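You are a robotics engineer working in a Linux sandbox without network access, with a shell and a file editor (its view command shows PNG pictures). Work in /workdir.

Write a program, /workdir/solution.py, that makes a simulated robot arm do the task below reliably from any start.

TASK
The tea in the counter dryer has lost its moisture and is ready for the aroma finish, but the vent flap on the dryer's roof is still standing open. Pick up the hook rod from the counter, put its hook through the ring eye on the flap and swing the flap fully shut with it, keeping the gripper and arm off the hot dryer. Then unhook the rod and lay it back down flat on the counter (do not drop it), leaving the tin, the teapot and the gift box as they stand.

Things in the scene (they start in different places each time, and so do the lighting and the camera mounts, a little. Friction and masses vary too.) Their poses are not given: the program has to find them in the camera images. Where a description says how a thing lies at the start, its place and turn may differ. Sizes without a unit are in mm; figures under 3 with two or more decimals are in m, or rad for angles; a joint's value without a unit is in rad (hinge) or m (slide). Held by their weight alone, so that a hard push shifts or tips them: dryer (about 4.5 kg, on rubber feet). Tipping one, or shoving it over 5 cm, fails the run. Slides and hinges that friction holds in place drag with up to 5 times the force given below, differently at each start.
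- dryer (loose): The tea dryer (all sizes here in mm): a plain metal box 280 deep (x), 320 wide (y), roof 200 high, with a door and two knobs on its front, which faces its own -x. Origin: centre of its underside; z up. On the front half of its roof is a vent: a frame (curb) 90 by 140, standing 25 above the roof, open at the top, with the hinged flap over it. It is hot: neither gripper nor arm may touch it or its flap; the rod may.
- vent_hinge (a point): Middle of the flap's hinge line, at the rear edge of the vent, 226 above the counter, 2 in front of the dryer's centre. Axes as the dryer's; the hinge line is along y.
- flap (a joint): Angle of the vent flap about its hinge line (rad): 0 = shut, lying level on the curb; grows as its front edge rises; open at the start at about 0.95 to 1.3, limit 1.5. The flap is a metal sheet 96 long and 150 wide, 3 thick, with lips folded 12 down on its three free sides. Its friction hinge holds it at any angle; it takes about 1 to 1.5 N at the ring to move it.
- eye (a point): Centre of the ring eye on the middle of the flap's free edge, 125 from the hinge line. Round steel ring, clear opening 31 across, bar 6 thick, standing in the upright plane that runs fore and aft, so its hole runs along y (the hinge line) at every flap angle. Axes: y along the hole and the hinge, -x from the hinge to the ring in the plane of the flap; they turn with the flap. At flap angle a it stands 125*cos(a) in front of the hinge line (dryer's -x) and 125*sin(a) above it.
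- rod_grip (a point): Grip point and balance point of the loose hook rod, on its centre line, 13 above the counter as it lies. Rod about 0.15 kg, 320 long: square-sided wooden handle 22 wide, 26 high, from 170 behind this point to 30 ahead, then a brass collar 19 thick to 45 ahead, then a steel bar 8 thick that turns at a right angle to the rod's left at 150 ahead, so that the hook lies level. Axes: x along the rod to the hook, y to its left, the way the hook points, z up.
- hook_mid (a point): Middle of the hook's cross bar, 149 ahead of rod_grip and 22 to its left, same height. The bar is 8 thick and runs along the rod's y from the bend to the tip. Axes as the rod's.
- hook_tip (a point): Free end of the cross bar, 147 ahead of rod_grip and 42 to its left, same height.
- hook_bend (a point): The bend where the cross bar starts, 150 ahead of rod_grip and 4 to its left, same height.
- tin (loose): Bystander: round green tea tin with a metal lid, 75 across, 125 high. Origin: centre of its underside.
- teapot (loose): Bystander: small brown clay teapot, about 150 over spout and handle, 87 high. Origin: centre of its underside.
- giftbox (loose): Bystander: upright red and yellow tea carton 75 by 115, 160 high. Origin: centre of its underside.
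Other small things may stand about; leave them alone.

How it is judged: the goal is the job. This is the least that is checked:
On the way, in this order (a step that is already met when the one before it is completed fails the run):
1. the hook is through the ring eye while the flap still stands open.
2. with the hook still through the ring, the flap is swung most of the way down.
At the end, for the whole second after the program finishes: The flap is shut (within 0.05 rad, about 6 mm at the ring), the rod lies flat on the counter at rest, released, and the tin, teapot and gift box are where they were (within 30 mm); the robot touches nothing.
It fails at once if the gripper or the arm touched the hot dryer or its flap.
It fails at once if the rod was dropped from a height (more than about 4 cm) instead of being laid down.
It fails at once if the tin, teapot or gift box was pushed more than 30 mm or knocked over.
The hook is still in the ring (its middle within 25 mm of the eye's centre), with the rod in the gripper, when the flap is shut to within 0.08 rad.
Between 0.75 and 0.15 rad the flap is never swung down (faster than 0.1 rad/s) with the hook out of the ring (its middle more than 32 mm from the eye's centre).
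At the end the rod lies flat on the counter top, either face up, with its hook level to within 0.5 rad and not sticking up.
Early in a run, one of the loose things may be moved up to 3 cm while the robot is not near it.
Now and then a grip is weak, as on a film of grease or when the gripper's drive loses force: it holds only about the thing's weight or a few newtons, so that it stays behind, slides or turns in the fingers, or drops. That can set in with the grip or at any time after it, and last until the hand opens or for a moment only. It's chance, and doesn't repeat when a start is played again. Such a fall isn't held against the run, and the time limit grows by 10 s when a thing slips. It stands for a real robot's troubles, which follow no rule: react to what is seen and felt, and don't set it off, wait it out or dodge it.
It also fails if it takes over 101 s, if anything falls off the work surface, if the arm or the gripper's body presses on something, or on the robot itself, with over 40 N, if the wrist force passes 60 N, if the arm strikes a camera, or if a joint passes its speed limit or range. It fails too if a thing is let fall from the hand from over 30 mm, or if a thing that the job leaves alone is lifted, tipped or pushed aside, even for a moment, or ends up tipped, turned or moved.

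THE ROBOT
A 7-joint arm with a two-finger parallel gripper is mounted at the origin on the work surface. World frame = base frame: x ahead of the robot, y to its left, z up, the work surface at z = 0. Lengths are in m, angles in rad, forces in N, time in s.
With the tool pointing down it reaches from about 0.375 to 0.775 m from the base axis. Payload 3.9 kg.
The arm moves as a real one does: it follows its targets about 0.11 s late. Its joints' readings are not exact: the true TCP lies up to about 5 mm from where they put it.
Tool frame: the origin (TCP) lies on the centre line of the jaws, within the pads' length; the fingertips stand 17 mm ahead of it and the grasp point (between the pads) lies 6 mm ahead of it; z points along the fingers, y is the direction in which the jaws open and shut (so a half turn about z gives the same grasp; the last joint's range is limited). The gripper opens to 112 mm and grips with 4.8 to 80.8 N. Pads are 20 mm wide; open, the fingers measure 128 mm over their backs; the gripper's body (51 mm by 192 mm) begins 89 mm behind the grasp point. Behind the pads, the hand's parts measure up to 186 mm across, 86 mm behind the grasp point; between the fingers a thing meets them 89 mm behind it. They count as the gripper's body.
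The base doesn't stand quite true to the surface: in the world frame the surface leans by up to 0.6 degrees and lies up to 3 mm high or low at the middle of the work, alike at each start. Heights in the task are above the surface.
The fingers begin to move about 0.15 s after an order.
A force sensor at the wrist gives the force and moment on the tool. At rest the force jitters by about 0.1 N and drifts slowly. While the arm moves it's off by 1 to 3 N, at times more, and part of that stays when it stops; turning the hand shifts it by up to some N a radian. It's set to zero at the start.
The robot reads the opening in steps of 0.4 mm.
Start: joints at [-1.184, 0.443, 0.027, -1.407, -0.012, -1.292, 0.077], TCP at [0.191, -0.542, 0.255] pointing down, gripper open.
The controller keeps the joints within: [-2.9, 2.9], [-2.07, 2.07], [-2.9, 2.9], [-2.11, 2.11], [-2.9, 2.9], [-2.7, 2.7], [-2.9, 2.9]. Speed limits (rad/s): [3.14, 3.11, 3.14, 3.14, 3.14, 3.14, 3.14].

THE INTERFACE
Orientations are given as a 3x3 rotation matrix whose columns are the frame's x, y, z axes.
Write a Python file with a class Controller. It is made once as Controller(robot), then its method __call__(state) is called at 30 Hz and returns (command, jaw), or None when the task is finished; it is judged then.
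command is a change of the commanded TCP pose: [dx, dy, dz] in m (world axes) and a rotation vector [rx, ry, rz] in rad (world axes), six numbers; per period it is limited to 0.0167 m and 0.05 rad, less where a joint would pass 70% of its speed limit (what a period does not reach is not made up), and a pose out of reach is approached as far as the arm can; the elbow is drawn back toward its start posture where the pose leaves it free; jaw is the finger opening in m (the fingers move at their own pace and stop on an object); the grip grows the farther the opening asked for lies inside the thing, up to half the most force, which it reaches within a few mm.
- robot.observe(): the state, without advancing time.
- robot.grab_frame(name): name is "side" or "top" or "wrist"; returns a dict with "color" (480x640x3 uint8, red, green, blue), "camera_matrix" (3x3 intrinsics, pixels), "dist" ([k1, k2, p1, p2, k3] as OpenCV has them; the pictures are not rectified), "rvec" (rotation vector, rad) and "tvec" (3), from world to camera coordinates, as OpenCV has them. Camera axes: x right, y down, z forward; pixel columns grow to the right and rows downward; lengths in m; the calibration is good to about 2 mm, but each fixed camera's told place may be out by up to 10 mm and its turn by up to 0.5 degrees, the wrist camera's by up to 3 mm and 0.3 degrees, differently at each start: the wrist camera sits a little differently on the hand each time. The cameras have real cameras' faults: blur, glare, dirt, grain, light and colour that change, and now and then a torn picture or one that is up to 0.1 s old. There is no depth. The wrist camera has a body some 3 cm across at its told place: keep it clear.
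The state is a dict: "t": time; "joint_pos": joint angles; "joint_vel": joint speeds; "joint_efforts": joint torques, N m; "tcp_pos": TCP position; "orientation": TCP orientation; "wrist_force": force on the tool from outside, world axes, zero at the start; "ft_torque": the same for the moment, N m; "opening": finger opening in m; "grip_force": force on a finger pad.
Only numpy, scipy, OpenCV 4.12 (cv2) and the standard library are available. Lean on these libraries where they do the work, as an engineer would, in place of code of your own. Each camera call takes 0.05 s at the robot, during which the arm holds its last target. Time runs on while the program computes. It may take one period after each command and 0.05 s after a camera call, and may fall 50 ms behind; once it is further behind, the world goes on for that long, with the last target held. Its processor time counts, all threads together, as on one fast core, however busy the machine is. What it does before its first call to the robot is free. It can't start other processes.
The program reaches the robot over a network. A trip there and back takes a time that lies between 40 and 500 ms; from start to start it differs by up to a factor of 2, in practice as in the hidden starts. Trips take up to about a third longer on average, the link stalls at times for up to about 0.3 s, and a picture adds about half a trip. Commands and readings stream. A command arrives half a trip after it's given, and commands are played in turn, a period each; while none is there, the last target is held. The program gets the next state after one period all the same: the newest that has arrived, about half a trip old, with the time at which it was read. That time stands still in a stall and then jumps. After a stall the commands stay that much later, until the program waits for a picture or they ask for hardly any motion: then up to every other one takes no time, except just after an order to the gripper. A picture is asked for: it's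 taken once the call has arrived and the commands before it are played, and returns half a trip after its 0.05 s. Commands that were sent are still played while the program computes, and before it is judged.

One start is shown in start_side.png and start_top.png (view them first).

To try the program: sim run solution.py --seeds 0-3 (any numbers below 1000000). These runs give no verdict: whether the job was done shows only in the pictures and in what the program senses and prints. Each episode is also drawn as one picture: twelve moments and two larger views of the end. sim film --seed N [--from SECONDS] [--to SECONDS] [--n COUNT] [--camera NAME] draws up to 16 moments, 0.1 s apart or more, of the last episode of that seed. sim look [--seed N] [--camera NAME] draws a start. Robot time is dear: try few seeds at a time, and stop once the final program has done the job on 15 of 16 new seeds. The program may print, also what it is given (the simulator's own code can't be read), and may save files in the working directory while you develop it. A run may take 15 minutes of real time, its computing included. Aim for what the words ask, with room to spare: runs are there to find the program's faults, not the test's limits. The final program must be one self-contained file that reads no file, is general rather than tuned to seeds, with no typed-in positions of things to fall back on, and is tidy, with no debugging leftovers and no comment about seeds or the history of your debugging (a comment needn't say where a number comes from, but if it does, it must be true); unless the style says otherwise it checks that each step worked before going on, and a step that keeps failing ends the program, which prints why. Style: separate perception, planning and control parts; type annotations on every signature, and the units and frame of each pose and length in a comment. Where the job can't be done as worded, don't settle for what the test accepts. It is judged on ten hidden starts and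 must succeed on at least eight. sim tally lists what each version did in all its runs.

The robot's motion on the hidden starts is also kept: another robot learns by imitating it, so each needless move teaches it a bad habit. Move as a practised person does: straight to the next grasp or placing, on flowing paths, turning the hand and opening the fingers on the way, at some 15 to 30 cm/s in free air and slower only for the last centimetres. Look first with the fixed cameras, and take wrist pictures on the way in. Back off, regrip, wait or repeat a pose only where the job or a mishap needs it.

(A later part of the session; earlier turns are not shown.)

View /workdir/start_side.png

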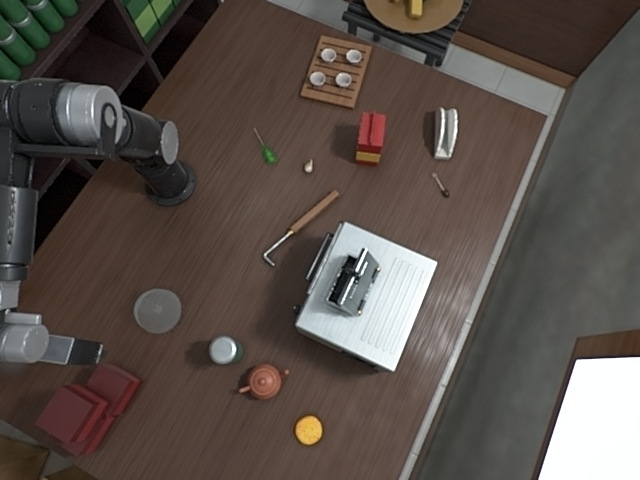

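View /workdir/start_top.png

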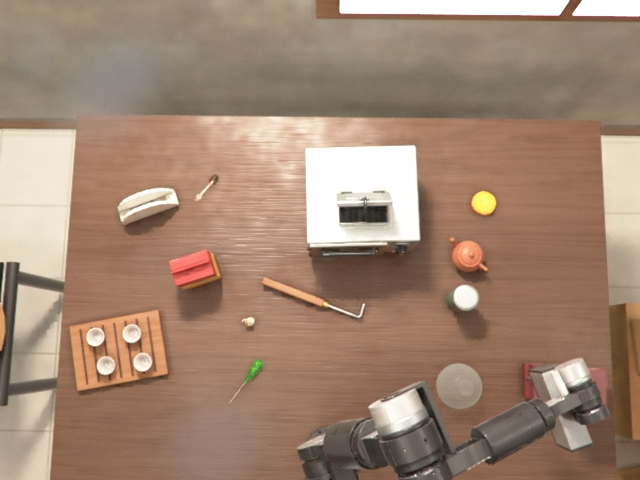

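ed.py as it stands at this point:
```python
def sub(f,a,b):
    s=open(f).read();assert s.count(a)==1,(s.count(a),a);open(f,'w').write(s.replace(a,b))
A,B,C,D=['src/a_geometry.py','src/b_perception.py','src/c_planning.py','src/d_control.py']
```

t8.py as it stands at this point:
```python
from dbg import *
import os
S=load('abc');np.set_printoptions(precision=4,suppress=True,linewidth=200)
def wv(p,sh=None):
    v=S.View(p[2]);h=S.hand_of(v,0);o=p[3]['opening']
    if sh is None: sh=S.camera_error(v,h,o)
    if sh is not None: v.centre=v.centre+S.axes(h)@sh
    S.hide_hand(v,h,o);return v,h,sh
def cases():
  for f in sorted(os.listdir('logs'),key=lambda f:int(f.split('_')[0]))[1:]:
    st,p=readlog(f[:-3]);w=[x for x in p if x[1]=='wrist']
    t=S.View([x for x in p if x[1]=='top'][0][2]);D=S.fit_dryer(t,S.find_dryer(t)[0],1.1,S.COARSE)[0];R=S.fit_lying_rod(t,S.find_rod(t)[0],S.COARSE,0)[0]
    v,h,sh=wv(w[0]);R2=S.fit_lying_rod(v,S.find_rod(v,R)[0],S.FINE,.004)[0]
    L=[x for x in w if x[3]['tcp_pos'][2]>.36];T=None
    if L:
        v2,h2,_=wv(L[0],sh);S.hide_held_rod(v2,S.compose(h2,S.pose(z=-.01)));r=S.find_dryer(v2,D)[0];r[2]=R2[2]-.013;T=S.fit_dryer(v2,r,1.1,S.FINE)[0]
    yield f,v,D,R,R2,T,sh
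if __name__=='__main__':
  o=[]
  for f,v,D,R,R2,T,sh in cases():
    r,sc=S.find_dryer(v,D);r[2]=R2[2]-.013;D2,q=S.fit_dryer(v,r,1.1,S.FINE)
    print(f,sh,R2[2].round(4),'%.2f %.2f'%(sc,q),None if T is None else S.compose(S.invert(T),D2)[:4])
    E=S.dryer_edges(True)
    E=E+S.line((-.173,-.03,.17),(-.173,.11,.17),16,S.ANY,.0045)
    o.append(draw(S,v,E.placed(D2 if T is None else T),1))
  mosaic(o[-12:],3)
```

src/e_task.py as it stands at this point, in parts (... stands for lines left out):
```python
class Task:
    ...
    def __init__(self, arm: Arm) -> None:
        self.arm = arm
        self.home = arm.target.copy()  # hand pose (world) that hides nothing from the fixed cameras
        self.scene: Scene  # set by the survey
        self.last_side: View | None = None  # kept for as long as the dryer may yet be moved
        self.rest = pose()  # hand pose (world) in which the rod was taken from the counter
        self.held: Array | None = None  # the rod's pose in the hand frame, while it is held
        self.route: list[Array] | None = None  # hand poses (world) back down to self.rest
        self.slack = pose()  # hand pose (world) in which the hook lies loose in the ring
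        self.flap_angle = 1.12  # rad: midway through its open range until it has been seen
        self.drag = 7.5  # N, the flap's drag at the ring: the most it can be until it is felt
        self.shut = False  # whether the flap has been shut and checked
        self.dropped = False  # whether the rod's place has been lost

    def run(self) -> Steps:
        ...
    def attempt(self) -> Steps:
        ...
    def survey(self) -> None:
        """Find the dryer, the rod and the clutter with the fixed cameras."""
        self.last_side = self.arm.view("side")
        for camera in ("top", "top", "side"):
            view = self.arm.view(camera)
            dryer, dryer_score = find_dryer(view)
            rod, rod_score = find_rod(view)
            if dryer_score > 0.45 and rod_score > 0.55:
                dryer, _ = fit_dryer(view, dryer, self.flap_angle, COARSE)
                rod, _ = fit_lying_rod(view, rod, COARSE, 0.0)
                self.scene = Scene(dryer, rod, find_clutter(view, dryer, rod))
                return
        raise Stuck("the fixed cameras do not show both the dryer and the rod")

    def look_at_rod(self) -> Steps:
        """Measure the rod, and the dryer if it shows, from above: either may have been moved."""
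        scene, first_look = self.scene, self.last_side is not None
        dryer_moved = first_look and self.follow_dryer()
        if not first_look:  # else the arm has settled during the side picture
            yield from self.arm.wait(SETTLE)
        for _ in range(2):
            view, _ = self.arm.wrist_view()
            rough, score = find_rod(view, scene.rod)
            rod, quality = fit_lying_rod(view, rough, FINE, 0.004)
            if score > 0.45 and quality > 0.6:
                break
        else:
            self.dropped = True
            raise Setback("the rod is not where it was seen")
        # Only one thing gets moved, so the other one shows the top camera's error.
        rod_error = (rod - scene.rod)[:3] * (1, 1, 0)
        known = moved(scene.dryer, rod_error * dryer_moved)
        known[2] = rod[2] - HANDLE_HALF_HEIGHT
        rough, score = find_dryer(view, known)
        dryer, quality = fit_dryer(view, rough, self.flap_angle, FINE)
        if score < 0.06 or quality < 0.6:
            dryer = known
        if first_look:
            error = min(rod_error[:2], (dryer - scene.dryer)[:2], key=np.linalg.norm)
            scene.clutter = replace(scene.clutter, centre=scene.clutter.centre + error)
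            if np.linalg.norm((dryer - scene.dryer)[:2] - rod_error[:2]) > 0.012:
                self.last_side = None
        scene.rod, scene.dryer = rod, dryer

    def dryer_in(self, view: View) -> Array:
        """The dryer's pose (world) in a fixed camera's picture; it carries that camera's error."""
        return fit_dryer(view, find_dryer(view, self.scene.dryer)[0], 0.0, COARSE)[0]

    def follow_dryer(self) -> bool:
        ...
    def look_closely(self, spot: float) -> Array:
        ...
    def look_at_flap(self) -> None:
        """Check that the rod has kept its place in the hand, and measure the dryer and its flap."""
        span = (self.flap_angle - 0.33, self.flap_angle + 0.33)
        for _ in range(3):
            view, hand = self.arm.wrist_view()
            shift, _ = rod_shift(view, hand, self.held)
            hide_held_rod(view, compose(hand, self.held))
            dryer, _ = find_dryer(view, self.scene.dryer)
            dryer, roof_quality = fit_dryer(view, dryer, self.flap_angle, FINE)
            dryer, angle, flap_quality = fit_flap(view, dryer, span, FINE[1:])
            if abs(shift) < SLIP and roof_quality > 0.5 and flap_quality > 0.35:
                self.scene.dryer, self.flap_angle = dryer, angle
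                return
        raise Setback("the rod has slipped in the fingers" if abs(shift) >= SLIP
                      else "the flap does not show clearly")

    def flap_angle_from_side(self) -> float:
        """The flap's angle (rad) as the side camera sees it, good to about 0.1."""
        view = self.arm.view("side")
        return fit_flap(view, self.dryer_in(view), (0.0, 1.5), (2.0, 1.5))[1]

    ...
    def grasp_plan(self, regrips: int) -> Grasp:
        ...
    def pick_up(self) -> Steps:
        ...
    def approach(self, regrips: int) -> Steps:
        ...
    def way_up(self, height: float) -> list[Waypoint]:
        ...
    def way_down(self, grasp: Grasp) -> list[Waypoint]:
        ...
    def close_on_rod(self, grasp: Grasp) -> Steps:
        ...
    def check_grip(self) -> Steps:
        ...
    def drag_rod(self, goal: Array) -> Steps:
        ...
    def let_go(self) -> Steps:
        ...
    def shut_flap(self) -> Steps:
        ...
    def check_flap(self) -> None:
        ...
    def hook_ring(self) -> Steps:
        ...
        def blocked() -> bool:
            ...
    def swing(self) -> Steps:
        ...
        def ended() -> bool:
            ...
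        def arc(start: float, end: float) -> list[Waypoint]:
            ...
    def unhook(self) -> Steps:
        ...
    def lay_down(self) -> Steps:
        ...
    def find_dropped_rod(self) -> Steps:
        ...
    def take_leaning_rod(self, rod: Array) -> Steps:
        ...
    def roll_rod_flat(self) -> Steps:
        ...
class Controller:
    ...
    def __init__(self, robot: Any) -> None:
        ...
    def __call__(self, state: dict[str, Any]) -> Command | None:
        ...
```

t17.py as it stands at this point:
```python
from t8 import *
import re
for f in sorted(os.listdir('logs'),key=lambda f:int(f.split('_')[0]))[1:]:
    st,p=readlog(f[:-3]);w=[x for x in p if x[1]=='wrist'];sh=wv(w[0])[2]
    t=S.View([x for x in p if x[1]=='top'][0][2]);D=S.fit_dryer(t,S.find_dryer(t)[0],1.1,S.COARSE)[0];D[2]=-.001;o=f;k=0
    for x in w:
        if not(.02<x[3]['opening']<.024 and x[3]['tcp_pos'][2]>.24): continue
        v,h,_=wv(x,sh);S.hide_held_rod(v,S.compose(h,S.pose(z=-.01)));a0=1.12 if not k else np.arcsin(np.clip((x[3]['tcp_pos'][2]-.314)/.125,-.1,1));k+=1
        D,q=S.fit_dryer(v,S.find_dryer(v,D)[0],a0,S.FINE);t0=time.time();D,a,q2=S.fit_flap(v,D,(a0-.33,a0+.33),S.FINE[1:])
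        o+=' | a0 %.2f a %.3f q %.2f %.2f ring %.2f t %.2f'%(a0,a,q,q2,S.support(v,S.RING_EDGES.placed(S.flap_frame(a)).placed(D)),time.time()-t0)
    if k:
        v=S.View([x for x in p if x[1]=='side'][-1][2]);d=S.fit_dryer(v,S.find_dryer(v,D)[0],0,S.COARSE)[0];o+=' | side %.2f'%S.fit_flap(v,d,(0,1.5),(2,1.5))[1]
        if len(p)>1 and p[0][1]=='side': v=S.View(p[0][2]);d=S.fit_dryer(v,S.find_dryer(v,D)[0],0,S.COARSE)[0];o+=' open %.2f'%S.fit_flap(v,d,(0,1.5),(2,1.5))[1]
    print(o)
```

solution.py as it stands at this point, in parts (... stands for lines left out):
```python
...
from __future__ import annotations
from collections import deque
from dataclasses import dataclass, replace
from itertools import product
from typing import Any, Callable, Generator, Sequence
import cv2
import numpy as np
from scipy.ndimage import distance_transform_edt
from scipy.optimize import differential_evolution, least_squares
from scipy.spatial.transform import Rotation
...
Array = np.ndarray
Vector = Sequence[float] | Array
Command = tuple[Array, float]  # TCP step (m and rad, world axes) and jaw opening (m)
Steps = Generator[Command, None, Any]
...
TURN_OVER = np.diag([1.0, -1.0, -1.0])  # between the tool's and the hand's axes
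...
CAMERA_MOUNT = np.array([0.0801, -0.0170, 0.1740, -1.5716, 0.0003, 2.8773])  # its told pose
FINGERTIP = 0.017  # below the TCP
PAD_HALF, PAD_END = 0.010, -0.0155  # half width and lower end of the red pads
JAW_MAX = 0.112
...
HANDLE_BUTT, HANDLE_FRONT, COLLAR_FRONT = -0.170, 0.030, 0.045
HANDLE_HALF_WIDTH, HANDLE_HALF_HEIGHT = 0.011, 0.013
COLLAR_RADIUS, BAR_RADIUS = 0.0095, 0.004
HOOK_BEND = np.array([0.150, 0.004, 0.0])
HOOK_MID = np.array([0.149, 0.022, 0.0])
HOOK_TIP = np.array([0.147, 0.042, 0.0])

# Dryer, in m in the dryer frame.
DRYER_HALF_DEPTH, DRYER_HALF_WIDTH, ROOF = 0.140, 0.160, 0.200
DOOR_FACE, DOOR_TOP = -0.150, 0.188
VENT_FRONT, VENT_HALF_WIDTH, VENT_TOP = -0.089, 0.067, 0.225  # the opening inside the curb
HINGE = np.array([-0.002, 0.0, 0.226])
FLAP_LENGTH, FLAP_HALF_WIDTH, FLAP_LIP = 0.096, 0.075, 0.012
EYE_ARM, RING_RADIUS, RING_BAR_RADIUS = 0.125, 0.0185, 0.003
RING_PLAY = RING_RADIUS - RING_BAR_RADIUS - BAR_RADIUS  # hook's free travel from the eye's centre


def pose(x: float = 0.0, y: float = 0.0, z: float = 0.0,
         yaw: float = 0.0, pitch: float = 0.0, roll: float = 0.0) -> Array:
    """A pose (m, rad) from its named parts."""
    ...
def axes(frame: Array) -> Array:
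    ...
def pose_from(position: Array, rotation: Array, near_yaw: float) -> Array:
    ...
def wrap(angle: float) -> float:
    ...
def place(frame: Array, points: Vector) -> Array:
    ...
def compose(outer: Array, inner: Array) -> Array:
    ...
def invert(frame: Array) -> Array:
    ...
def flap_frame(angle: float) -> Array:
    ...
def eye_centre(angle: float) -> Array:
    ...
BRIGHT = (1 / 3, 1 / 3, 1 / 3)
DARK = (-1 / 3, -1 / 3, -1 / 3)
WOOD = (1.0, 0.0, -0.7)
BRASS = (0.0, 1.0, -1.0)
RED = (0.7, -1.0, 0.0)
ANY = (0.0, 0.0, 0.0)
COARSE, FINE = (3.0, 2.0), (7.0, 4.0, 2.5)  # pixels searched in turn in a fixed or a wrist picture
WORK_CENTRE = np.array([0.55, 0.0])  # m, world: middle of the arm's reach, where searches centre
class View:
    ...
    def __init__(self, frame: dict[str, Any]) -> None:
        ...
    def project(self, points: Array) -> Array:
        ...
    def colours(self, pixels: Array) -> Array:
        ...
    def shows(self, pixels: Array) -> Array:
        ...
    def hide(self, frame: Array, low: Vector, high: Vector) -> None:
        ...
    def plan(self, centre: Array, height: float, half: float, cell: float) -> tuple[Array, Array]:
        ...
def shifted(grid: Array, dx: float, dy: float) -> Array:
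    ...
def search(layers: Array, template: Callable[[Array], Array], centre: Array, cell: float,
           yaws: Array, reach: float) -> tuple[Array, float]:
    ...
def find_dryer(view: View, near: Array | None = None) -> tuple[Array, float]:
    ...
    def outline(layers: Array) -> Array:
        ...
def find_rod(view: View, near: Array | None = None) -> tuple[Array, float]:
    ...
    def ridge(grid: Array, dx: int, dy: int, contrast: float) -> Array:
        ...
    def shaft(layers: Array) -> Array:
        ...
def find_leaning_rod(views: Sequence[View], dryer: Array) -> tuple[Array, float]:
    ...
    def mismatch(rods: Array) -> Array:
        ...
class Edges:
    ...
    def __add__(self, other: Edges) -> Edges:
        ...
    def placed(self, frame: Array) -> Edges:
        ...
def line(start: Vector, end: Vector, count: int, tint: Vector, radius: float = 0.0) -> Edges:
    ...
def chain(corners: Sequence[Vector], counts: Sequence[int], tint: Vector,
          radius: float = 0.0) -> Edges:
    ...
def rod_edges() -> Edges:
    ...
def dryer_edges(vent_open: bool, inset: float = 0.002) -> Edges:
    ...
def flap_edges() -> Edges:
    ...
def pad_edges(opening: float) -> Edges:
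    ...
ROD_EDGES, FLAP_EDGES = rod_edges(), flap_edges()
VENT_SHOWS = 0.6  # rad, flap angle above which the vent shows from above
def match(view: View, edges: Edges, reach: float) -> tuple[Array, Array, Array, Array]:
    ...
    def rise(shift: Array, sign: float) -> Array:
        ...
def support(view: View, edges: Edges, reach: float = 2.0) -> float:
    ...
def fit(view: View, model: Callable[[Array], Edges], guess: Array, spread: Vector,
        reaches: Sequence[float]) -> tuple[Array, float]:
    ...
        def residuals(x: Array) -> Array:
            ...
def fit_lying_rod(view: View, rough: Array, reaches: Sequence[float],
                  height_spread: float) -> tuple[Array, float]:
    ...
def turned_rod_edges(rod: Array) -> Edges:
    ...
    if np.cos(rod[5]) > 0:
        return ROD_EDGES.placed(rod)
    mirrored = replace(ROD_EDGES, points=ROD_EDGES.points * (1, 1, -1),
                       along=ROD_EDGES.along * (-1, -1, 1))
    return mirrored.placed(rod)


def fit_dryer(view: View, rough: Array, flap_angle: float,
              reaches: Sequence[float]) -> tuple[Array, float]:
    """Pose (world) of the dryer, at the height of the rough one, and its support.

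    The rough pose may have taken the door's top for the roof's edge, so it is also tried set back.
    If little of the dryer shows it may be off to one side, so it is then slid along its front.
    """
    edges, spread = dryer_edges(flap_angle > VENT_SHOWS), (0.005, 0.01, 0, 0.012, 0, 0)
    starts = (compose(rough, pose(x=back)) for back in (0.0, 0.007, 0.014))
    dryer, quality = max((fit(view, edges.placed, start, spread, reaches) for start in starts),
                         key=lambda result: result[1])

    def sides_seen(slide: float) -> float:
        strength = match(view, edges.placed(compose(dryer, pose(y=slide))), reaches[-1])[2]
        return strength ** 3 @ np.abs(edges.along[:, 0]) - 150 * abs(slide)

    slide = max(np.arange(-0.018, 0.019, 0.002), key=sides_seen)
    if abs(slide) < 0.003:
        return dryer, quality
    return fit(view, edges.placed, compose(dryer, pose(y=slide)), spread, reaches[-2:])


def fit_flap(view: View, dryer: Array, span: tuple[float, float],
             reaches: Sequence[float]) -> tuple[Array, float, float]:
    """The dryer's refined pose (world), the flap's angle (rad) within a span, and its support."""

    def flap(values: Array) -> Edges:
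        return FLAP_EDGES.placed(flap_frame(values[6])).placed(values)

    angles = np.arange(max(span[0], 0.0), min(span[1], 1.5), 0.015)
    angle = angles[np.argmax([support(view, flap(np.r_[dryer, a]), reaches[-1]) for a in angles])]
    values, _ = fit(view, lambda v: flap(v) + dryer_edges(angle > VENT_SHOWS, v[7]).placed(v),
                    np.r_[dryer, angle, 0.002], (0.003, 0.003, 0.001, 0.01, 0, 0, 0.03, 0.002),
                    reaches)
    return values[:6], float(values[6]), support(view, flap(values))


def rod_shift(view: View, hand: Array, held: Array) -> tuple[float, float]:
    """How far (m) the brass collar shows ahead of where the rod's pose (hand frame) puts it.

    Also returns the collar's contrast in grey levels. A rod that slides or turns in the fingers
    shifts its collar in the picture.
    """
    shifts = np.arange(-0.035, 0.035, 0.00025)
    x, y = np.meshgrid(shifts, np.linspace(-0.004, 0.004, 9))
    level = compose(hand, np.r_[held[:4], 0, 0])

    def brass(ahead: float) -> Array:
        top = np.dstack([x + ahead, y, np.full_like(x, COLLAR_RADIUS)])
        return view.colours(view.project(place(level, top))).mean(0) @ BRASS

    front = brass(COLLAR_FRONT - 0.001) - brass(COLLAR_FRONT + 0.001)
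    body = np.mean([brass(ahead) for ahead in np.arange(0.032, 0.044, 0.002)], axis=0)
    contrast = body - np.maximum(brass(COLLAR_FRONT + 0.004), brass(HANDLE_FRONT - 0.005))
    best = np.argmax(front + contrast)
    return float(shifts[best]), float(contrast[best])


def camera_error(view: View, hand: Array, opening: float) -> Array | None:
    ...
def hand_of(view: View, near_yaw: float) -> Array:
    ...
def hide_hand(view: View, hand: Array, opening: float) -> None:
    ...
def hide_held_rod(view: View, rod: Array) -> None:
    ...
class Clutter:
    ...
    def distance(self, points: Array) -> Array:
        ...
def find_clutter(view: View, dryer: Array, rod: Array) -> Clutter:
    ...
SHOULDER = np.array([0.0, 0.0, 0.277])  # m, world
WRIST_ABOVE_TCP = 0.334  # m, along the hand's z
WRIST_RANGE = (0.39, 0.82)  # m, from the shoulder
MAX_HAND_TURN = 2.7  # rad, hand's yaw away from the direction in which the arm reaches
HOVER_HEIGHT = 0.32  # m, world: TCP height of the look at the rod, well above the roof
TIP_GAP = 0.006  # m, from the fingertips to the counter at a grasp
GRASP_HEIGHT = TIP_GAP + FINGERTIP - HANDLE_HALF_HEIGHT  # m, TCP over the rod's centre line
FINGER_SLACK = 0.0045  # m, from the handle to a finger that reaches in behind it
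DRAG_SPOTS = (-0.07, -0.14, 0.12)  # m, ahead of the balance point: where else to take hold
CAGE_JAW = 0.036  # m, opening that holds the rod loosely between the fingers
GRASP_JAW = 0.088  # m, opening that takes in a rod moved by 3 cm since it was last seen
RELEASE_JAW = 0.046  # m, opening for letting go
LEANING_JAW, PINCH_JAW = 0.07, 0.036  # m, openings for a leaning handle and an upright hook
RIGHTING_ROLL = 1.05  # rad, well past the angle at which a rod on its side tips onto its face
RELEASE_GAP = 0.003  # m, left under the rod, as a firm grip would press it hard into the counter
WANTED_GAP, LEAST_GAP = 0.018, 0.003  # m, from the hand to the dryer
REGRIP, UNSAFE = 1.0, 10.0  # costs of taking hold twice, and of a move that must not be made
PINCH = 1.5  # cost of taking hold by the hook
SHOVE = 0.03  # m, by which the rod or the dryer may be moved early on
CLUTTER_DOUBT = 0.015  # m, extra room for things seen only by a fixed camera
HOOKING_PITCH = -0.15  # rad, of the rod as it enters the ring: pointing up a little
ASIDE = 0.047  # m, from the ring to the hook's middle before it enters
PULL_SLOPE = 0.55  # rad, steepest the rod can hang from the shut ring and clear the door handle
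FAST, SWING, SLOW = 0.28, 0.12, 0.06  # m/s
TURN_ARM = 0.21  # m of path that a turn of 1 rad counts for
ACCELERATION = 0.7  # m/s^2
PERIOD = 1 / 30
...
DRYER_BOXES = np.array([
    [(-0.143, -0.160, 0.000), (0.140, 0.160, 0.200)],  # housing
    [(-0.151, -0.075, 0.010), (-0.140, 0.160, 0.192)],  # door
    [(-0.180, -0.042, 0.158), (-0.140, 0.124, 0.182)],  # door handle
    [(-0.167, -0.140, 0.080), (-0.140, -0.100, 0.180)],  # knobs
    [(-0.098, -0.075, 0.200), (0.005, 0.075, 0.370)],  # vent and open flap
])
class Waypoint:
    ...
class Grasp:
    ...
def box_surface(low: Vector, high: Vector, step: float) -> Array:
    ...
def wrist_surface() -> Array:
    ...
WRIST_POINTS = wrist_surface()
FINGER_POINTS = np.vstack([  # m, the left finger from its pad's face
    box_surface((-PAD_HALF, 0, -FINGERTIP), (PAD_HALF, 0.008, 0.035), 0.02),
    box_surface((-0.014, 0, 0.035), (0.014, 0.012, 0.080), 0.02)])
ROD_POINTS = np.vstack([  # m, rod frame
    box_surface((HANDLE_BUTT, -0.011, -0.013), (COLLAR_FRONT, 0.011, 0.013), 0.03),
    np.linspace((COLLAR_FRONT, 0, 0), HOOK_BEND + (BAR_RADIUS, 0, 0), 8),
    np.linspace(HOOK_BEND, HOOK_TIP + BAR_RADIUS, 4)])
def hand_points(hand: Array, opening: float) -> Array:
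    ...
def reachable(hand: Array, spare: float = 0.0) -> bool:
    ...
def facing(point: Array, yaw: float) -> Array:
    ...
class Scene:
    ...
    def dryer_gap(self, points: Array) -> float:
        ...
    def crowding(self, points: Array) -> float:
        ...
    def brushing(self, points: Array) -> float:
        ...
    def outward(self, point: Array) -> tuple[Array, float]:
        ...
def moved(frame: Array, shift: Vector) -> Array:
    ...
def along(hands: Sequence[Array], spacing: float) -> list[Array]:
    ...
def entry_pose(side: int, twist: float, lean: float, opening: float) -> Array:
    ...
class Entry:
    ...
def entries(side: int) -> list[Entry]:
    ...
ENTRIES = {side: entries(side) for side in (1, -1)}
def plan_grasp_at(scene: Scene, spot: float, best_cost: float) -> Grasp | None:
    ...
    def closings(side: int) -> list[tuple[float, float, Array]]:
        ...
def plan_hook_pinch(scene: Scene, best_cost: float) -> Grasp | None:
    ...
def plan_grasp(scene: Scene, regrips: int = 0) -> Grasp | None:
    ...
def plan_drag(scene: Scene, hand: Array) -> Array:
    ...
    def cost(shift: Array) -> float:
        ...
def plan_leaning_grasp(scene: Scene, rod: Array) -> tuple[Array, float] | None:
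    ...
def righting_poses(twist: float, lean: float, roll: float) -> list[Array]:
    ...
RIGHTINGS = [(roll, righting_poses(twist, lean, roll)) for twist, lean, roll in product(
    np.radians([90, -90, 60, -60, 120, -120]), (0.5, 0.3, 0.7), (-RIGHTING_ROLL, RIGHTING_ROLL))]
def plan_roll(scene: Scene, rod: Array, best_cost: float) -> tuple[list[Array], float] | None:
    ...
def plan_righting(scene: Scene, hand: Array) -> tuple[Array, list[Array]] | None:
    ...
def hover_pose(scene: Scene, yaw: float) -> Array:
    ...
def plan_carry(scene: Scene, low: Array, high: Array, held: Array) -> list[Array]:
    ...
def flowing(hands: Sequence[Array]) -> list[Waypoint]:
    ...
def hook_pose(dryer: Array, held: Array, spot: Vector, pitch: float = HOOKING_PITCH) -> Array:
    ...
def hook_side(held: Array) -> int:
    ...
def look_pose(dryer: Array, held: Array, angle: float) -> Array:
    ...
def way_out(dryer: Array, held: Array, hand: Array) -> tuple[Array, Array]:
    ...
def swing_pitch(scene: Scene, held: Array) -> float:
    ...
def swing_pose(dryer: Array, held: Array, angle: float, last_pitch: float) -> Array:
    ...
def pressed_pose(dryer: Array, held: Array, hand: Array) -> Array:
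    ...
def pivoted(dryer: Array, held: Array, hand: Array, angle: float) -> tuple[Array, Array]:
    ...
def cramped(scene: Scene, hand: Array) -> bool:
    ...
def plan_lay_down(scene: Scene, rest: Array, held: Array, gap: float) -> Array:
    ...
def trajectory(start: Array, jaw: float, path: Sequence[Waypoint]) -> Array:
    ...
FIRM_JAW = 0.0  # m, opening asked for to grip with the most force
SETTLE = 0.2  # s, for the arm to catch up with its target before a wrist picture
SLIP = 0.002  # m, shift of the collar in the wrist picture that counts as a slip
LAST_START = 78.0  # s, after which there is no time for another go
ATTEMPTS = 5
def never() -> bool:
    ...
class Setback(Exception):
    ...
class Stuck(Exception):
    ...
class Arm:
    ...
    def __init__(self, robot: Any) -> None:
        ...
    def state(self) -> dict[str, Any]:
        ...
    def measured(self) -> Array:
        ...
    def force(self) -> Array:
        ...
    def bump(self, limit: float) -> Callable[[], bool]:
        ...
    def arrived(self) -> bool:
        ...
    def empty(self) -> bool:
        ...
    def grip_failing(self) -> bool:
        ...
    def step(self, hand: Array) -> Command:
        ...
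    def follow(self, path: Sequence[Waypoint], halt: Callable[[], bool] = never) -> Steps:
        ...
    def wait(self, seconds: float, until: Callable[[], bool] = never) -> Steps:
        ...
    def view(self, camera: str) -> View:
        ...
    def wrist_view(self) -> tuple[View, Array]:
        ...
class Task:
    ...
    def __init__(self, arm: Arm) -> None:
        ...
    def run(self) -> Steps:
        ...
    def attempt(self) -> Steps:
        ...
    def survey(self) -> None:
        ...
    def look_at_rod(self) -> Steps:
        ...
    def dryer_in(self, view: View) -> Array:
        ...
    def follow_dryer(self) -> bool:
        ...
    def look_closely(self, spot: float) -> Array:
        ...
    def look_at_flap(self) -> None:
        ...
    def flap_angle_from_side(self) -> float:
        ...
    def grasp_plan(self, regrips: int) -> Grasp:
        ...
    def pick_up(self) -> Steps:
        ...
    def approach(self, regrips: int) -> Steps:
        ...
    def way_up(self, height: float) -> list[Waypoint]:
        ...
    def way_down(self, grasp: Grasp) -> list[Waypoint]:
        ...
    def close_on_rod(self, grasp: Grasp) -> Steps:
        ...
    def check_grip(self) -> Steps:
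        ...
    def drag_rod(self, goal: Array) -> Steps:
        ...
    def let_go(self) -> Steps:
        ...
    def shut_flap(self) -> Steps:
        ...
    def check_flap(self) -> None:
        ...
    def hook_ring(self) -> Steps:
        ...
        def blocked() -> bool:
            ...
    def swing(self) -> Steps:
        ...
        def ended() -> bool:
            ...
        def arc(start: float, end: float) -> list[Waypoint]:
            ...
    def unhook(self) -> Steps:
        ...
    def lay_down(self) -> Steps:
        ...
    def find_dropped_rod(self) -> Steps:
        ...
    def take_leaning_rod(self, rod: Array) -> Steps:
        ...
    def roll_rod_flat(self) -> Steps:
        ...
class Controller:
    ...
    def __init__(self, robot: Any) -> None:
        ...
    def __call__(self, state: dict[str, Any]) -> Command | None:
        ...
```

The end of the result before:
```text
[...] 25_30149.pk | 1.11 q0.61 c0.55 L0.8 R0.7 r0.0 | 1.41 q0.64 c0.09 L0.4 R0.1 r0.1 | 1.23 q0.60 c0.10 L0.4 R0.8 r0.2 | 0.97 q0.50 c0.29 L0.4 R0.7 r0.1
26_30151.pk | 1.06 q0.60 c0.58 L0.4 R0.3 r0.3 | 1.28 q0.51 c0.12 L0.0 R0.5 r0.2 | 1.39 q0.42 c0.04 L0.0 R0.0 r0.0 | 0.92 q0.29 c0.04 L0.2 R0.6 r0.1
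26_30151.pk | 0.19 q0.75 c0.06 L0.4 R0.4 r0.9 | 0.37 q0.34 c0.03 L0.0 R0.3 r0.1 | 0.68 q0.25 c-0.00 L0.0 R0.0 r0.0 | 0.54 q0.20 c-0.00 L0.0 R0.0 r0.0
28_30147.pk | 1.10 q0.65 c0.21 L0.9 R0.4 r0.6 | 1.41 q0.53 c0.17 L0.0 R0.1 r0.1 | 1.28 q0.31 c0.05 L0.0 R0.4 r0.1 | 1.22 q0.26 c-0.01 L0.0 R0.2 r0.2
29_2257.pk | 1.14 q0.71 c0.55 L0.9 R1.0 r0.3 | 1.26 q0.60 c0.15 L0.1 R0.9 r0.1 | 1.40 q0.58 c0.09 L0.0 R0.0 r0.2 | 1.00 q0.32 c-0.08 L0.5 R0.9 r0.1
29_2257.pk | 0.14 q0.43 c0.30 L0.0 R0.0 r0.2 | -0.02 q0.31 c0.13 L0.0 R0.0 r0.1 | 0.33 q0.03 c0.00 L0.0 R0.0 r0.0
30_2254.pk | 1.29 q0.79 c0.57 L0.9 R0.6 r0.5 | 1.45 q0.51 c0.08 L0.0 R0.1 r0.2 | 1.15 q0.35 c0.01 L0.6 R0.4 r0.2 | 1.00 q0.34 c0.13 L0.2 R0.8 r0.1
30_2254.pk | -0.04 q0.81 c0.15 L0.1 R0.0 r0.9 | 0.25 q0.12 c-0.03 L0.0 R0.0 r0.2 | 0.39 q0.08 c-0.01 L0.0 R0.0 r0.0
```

```bash
cd /workdir && python3 - <<'E'
from ed import *
T='src/e_task.py'
s=open(B).read()
a=s.index("def fit_flap");b=s.index("def rod_shift")
sub(B,s[a:b],'''def find_flap(view: View, dryer: Array, span: tuple[float, float]) -> float:
    """The flap's rough angle (rad) within a span; the dryer's pose (world) is this view's own."""
    return float(max(np.arange(*span, 0.02), key=lambda angle: support(
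        view, FLAP_EDGES.placed(compose(dryer, flap_frame(angle))))))


def fit_flap(view: View, dryer: Array, rough: float) -> tuple[Array, float, float]:
    """The dryer's refined pose (world), the flap's angle (rad) and its support, in a wrist view.

    Many edges run parallel to the flap's lip. The true one has the dark vent just below it or,
    if the flap is low, the ring standing out against the roof.
    """
    x, y = -FLAP_LENGTH, np.linspace(-0.04, 0.04, 20)
    beside_lip = np.array([np.c_[x + 0 * y, y, z - FLAP_LIP + 0 * y] for z in (0.0015, -0.003)])

    def flap(values: Array) -> Array:
        return compose(values[:6], flap_frame(values[6]))

    def score(values: Array, reach: float) -> float:
        frame = flap(values)
        if rough > VENT_SHOWS:
            lip, below = view.colours(view.project(place(frame, beside_lip))).mean(2) + 1
            clue = np.median((lip - below) / (lip + below))
        else:
            clue = support(view, RING_EDGES.placed(frame), reach)
        return support(view, FLAP_EDGES.placed(frame), reach) + clue - 0.5 * abs(values[6] - rough)

    def refined(angle: float) -> Array:
        def model(values: Array) -> Edges:
            housing = dryer_edges(angle > VENT_SHOWS, inset=values[7]).placed(values)
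            return FLAP_EDGES.placed(flap(values)) + housing

        spread = (0.003, 0.003, 0.001, 0.01, 0, 0, 0.03, 0.002)
        return fit(view, model, np.r_[dryer, angle, 0.002], spread, FINE[1:])[0]

    angles = np.arange(max(rough - 0.3, 0.0), rough + 0.3, 0.015)
    scores = np.array([score(np.r_[dryer, angle], FINE[1]) for angle in angles])
    peaks = np.flatnonzero(scores == maximum_filter1d(scores, 7))
    best = max(map(refined, angles[peaks[np.argsort(-scores[peaks])[:2]]]),
               key=lambda values: score(values, FINE[2]))
    return best[:6], float(best[6]), support(view, FLAP_EDGES.placed(flap(best)))


''')
sub(B,"def fit_dryer(view: View, rough: Array, flap_angle: float,","def fit_dryer(view: View, rough: Array, vent_open: bool,")
sub(B,"dryer_edges(flap_angle > VENT_SHOWS), (0.005","dryer_edges(vent_open), (0.005")
sub(A,"EYE_ARM, RING","FLAP_RANGE, FLAP_OPEN = (0.0, 1.5), (0.9, 1.36)  # rad: all its travel, and its angles when open\nEYE_ARM, RING")
s=open(T).read()
s=s.replace("fit_dryer(view, dryer, self.flap_angle, COARSE)","fit_dryer(view, dryer, True, COARSE)").replace("self.flap_angle, FINE)","self.flap_angle > VENT_SHOWS, FINE)").replace("[0], 0.0, COARSE)[0]","[0], False, COARSE)[0]")
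open(T,'w').write(s)
sub(T,"        span = (self.flap_angle - 0.33, self.flap_angle + 0.33)\n","")
sub(T,"fit_flap(view, dryer, span, FINE[1:])","fit_flap(view, dryer, self.flap_angle)")
sub(T,"return fit_flap(view, self.dryer_in(view), (0.0, 1.5), (2.0, 1.5))[1]","return find_flap(view, self.dryer_in(view), FLAP_RANGE)")
sub(T,"        self.flap_angle = 1.12  # rad: midway through its open range until it has been seen\n","")
sub(T,"        self.scene: Scene  # set by the survey\n","        self.scene: Scene  # set by the survey\n        self.flap_angle: float  # rad, likewise\n")
sub(T,'''        """Find the dryer, the rod and the clutter with the fixed cameras."""
        self.last_side = self.arm.view("side")
''','''        """Find the dryer, its flap, the rod and the clutter with the fixed cameras."""
        side = self.last_side = self.arm.view("side")
''')
sub(T,'''find_clutter(view, dryer, rod))
''','''find_clutter(view, dryer, rod))
                self.flap_angle = find_flap(side, self.dryer_in(side), FLAP_OPEN)
''')
s=open('devtail.py').read();s+="_tap('find_flap',lambda r,a:'%.2f'%r)\n";open('devtail.py','w').write(s)
E
cat > t17.py <<'E'
from t8 import *
for f in sorted(os.listdir('logs'),key=lambda f:int(f.split('_')[0]))[1:]:
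    st,p=readlog(f[:-3]);w=[x for x in p if x[1]=='wrist'];sh=wv(w[0])[2]
    t=S.View([x for x in p if x[1]=='top'][0][2]);D=S.fit_dryer(t,S.find_dryer(t)[0],True,S.COARSE)[0];o=f;k=0;a1=1.12
    def side(x,sp):
        v=S.View(x[2]);return S.find_flap(v,S.fit_dryer(v,S.find_dryer(v,D)[0],False,S.COARSE)[0],sp)
    if p[0][1]=='side': t0=time.time();a1=side(p[0],S.FLAP_OPEN);o+=' open %.2f (%.2f s; full %.2f)'%(a1,time.time()-t0,side(p[0],S.FLAP_RANGE))
    D[2]=S.fit_lying_rod(wv(w[0])[0],S.find_rod(wv(w[0])[0],S.find_rod(t)[0])[0],S.FINE,.004)[0][2]-.013
    for x in w:
        if not(.02<x[3]['opening']<.024 and x[3]['tcp_pos'][2]>.24): continue
        v,h,_=wv(x,sh);S.hide_held_rod(v,S.compose(h,S.pose(z=-.01)));a0=a1 if not k else np.arcsin(np.clip((x[3]['tcp_pos'][2]-.314)/.125,-.1,1));k+=1
        D,q=S.fit_dryer(v,S.find_dryer(v,D)[0],a0>.6,S.FINE);t0=time.time();D2,a,q2=S.fit_flap(v,D,a0);t0=time.time()-t0
        o+=' | a0 %.2f a %.3f q %.2f t %.2f'%(a0,a,q2,t0)+' off %.2f %.2f'%tuple(S.fit_flap(v,D,a0+e)[1] for e in(-.17,.17));D=D2
    if k: o+=' | side %.2f'%side([x for x in p if x[1]=='side'][-1],S.FLAP_RANGE)
    print(o)
E
python3 t17.py
```

```text
1_13798.pk | a0 1.12 a 1.129 q 0.59 t 0.08 off 1.13 1.13 | a0 1.08 a 1.130 q 0.56 t 0.08 off 1.13 1.13 | a0 1.07 a 1.133 q 0.57 t 0.08 off 1.13 1.13 | side 0.00
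2_13795.pk | a0 1.12 a 1.118 q 0.64 t 0.14 off 1.12 1.12 | side 0.04
3_13797.pk | a0 1.12 a 1.291 q 0.77 t 0.12 off 1.26 1.29 | side 0.08
4_17889.pk | a0 1.12 a 1.229 q 0.65 t 0.12 off 1.23 1.23 | side 0.06
5_17888.pk | a0 1.12 a 1.171 q 0.59 t 0.08 off 1.17 1.17 | side 0.02
6_17892.pk | a0 1.12 a 1.262 q 0.77 t 0.10 off 1.26 1.26 | side 0.04
7_24556.pk open 1.12 (0.05 s; full 1.12)
8_24558.pk open 1.22 (0.07 s; full 1.22) | a0 1.22 a 1.171 q 0.67 t 0.14 off 1.18 1.17 | side 0.02
9_24557.pk open 1.08 (0.09 s; full 1.08) | a0 1.08 a 1.060 q 0.61 t 0.07 off 1.06 1.06 | side 0.06
10_24555.pk open 1.28 (0.05 s; full 1.28) | a0 1.28 a 1.295 q 0.78 t 0.12 off 1.29 1.29 | side 0.04
11_29973.pk open 1.02 (0.08 s; full 1.02) | a0 1.02 a 1.002 q 0.53 t 0.12 off 1.00 1.00 | side 0.36
12_29974.pk open 1.10 (0.08 s; full 1.10)
13_29979.pk open 0.96 (0.09 s; full 0.96) | a0 0.96 a 0.967 q 0.66 t 0.13 off 0.97 0.97 | side 0.02
14_29972.pk open 1.00 (0.10 s; full 1.00) | a0 1.00 a 0.967 q 0.53 t 0.13 off 0.97 0.97 | side 0.74
15_5768.pk open 1.02 (0.09 s; full 1.02) | a0 1.02 a 1.003 q 0.53 t 0.12 off 1.00 1.00 | a0 0.25 a 0.165 q 0.73 t 0.13 off 0.16 0.16 | side 0.00
16_5769.pk open 1.10 (0.09 s; full 1.10) | a0 1.10 a 1.041 q 0.45 t 0.12 off 1.04 1.04 | side 0.00
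17_5771.pk open 1.00 (0.07 s; full 1.00) | a0 1.00 a 0.967 q 0.53 t 0.11 off 0.97 0.97 | a0 0.78 a 0.718 q 0.57 t 0.13 off 0.72 0.72 | side 0.02
18_11206.pk open 1.22 (0.06 s; full 1.22) | a0 1.22 a 1.178 q 0.64 t 0.10 off 1.18 1.17 | side 0.02
19_11208.pk open 1.10 (0.09 s; full 1.10) | a0 1.10 a 1.040 q 0.67 t 0.10 off 1.04 1.04 | side 0.00
20_11205.pk open 1.10 (0.07 s; full 1.10) | a0 1.10 a 1.156 q 0.71 t 0.09 off 1.15 1.16 | side 0.10
21_11211.pk open 1.34 (0.07 s; full 1.34) | a0 1.34 a 1.273 q 0.65 t 0.14 off 1.27 1.27 | a0 0.55 a 0.608 q 0.58 t 0.14 off 0.50 0.48 | side 0.10
22_27478.pk open 1.18 (0.08 s; full 1.18) | a0 1.18 a 1.143 q 0.69 t 0.13 off 1.14 1.14 | side 0.02
23_27471.pk open 0.92 (0.09 s; full 0.92) | a0 0.92 a 0.961 q 0.61 t 0.11 off 0.96 0.96 | side 0.04
24_27475.pk open 1.14 (0.07 s; full 1.14)
25_30149.pk open 1.14 (0.09 s; full 1.14) | a0 1.14 a 1.111 q 0.60 t 0.10 off 1.11 1.11 | side 0.00
26_30151.pk open 1.08 (0.08 s; full 1.08) | a0 1.08 a 1.060 q 0.60 t 0.08 off 1.06 1.06 | a0 0.41 a 0.186 q 0.75 t 0.12 off 0.19 0.27 | side 0.04
27_30154.pk open 1.18 (0.05 s; full 1.18) | a0 1.18 a 1.144 q 0.69 t 0.12 off 1.14 1.14 | side 0.00
28_30147.pk open 1.12 (0.06 s; full 1.12) | a0 1.12 a 1.104 q 0.64 t 0.13 off 1.10 1.10 | side 0.00
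29_2257.pk open 1.18 (0.10 s; full 1.18) | a0 1.18 a 1.144 q 0.68 t 0.12 off 1.14 1.14 | a0 0.00 a -0.019 q 0.29 t 0.06 off -0.02 0.14 | side 0.00
30_2254.pk open 1.28 (0.05 s; full 1.28) | a0 1.28 a 1.290 q 0.78 t 0.08 off 1.29 1.29 | a0 0.09 a -0.028 q 0.81 t 0.07 off -0.03 -0.03 | side 0.04
```

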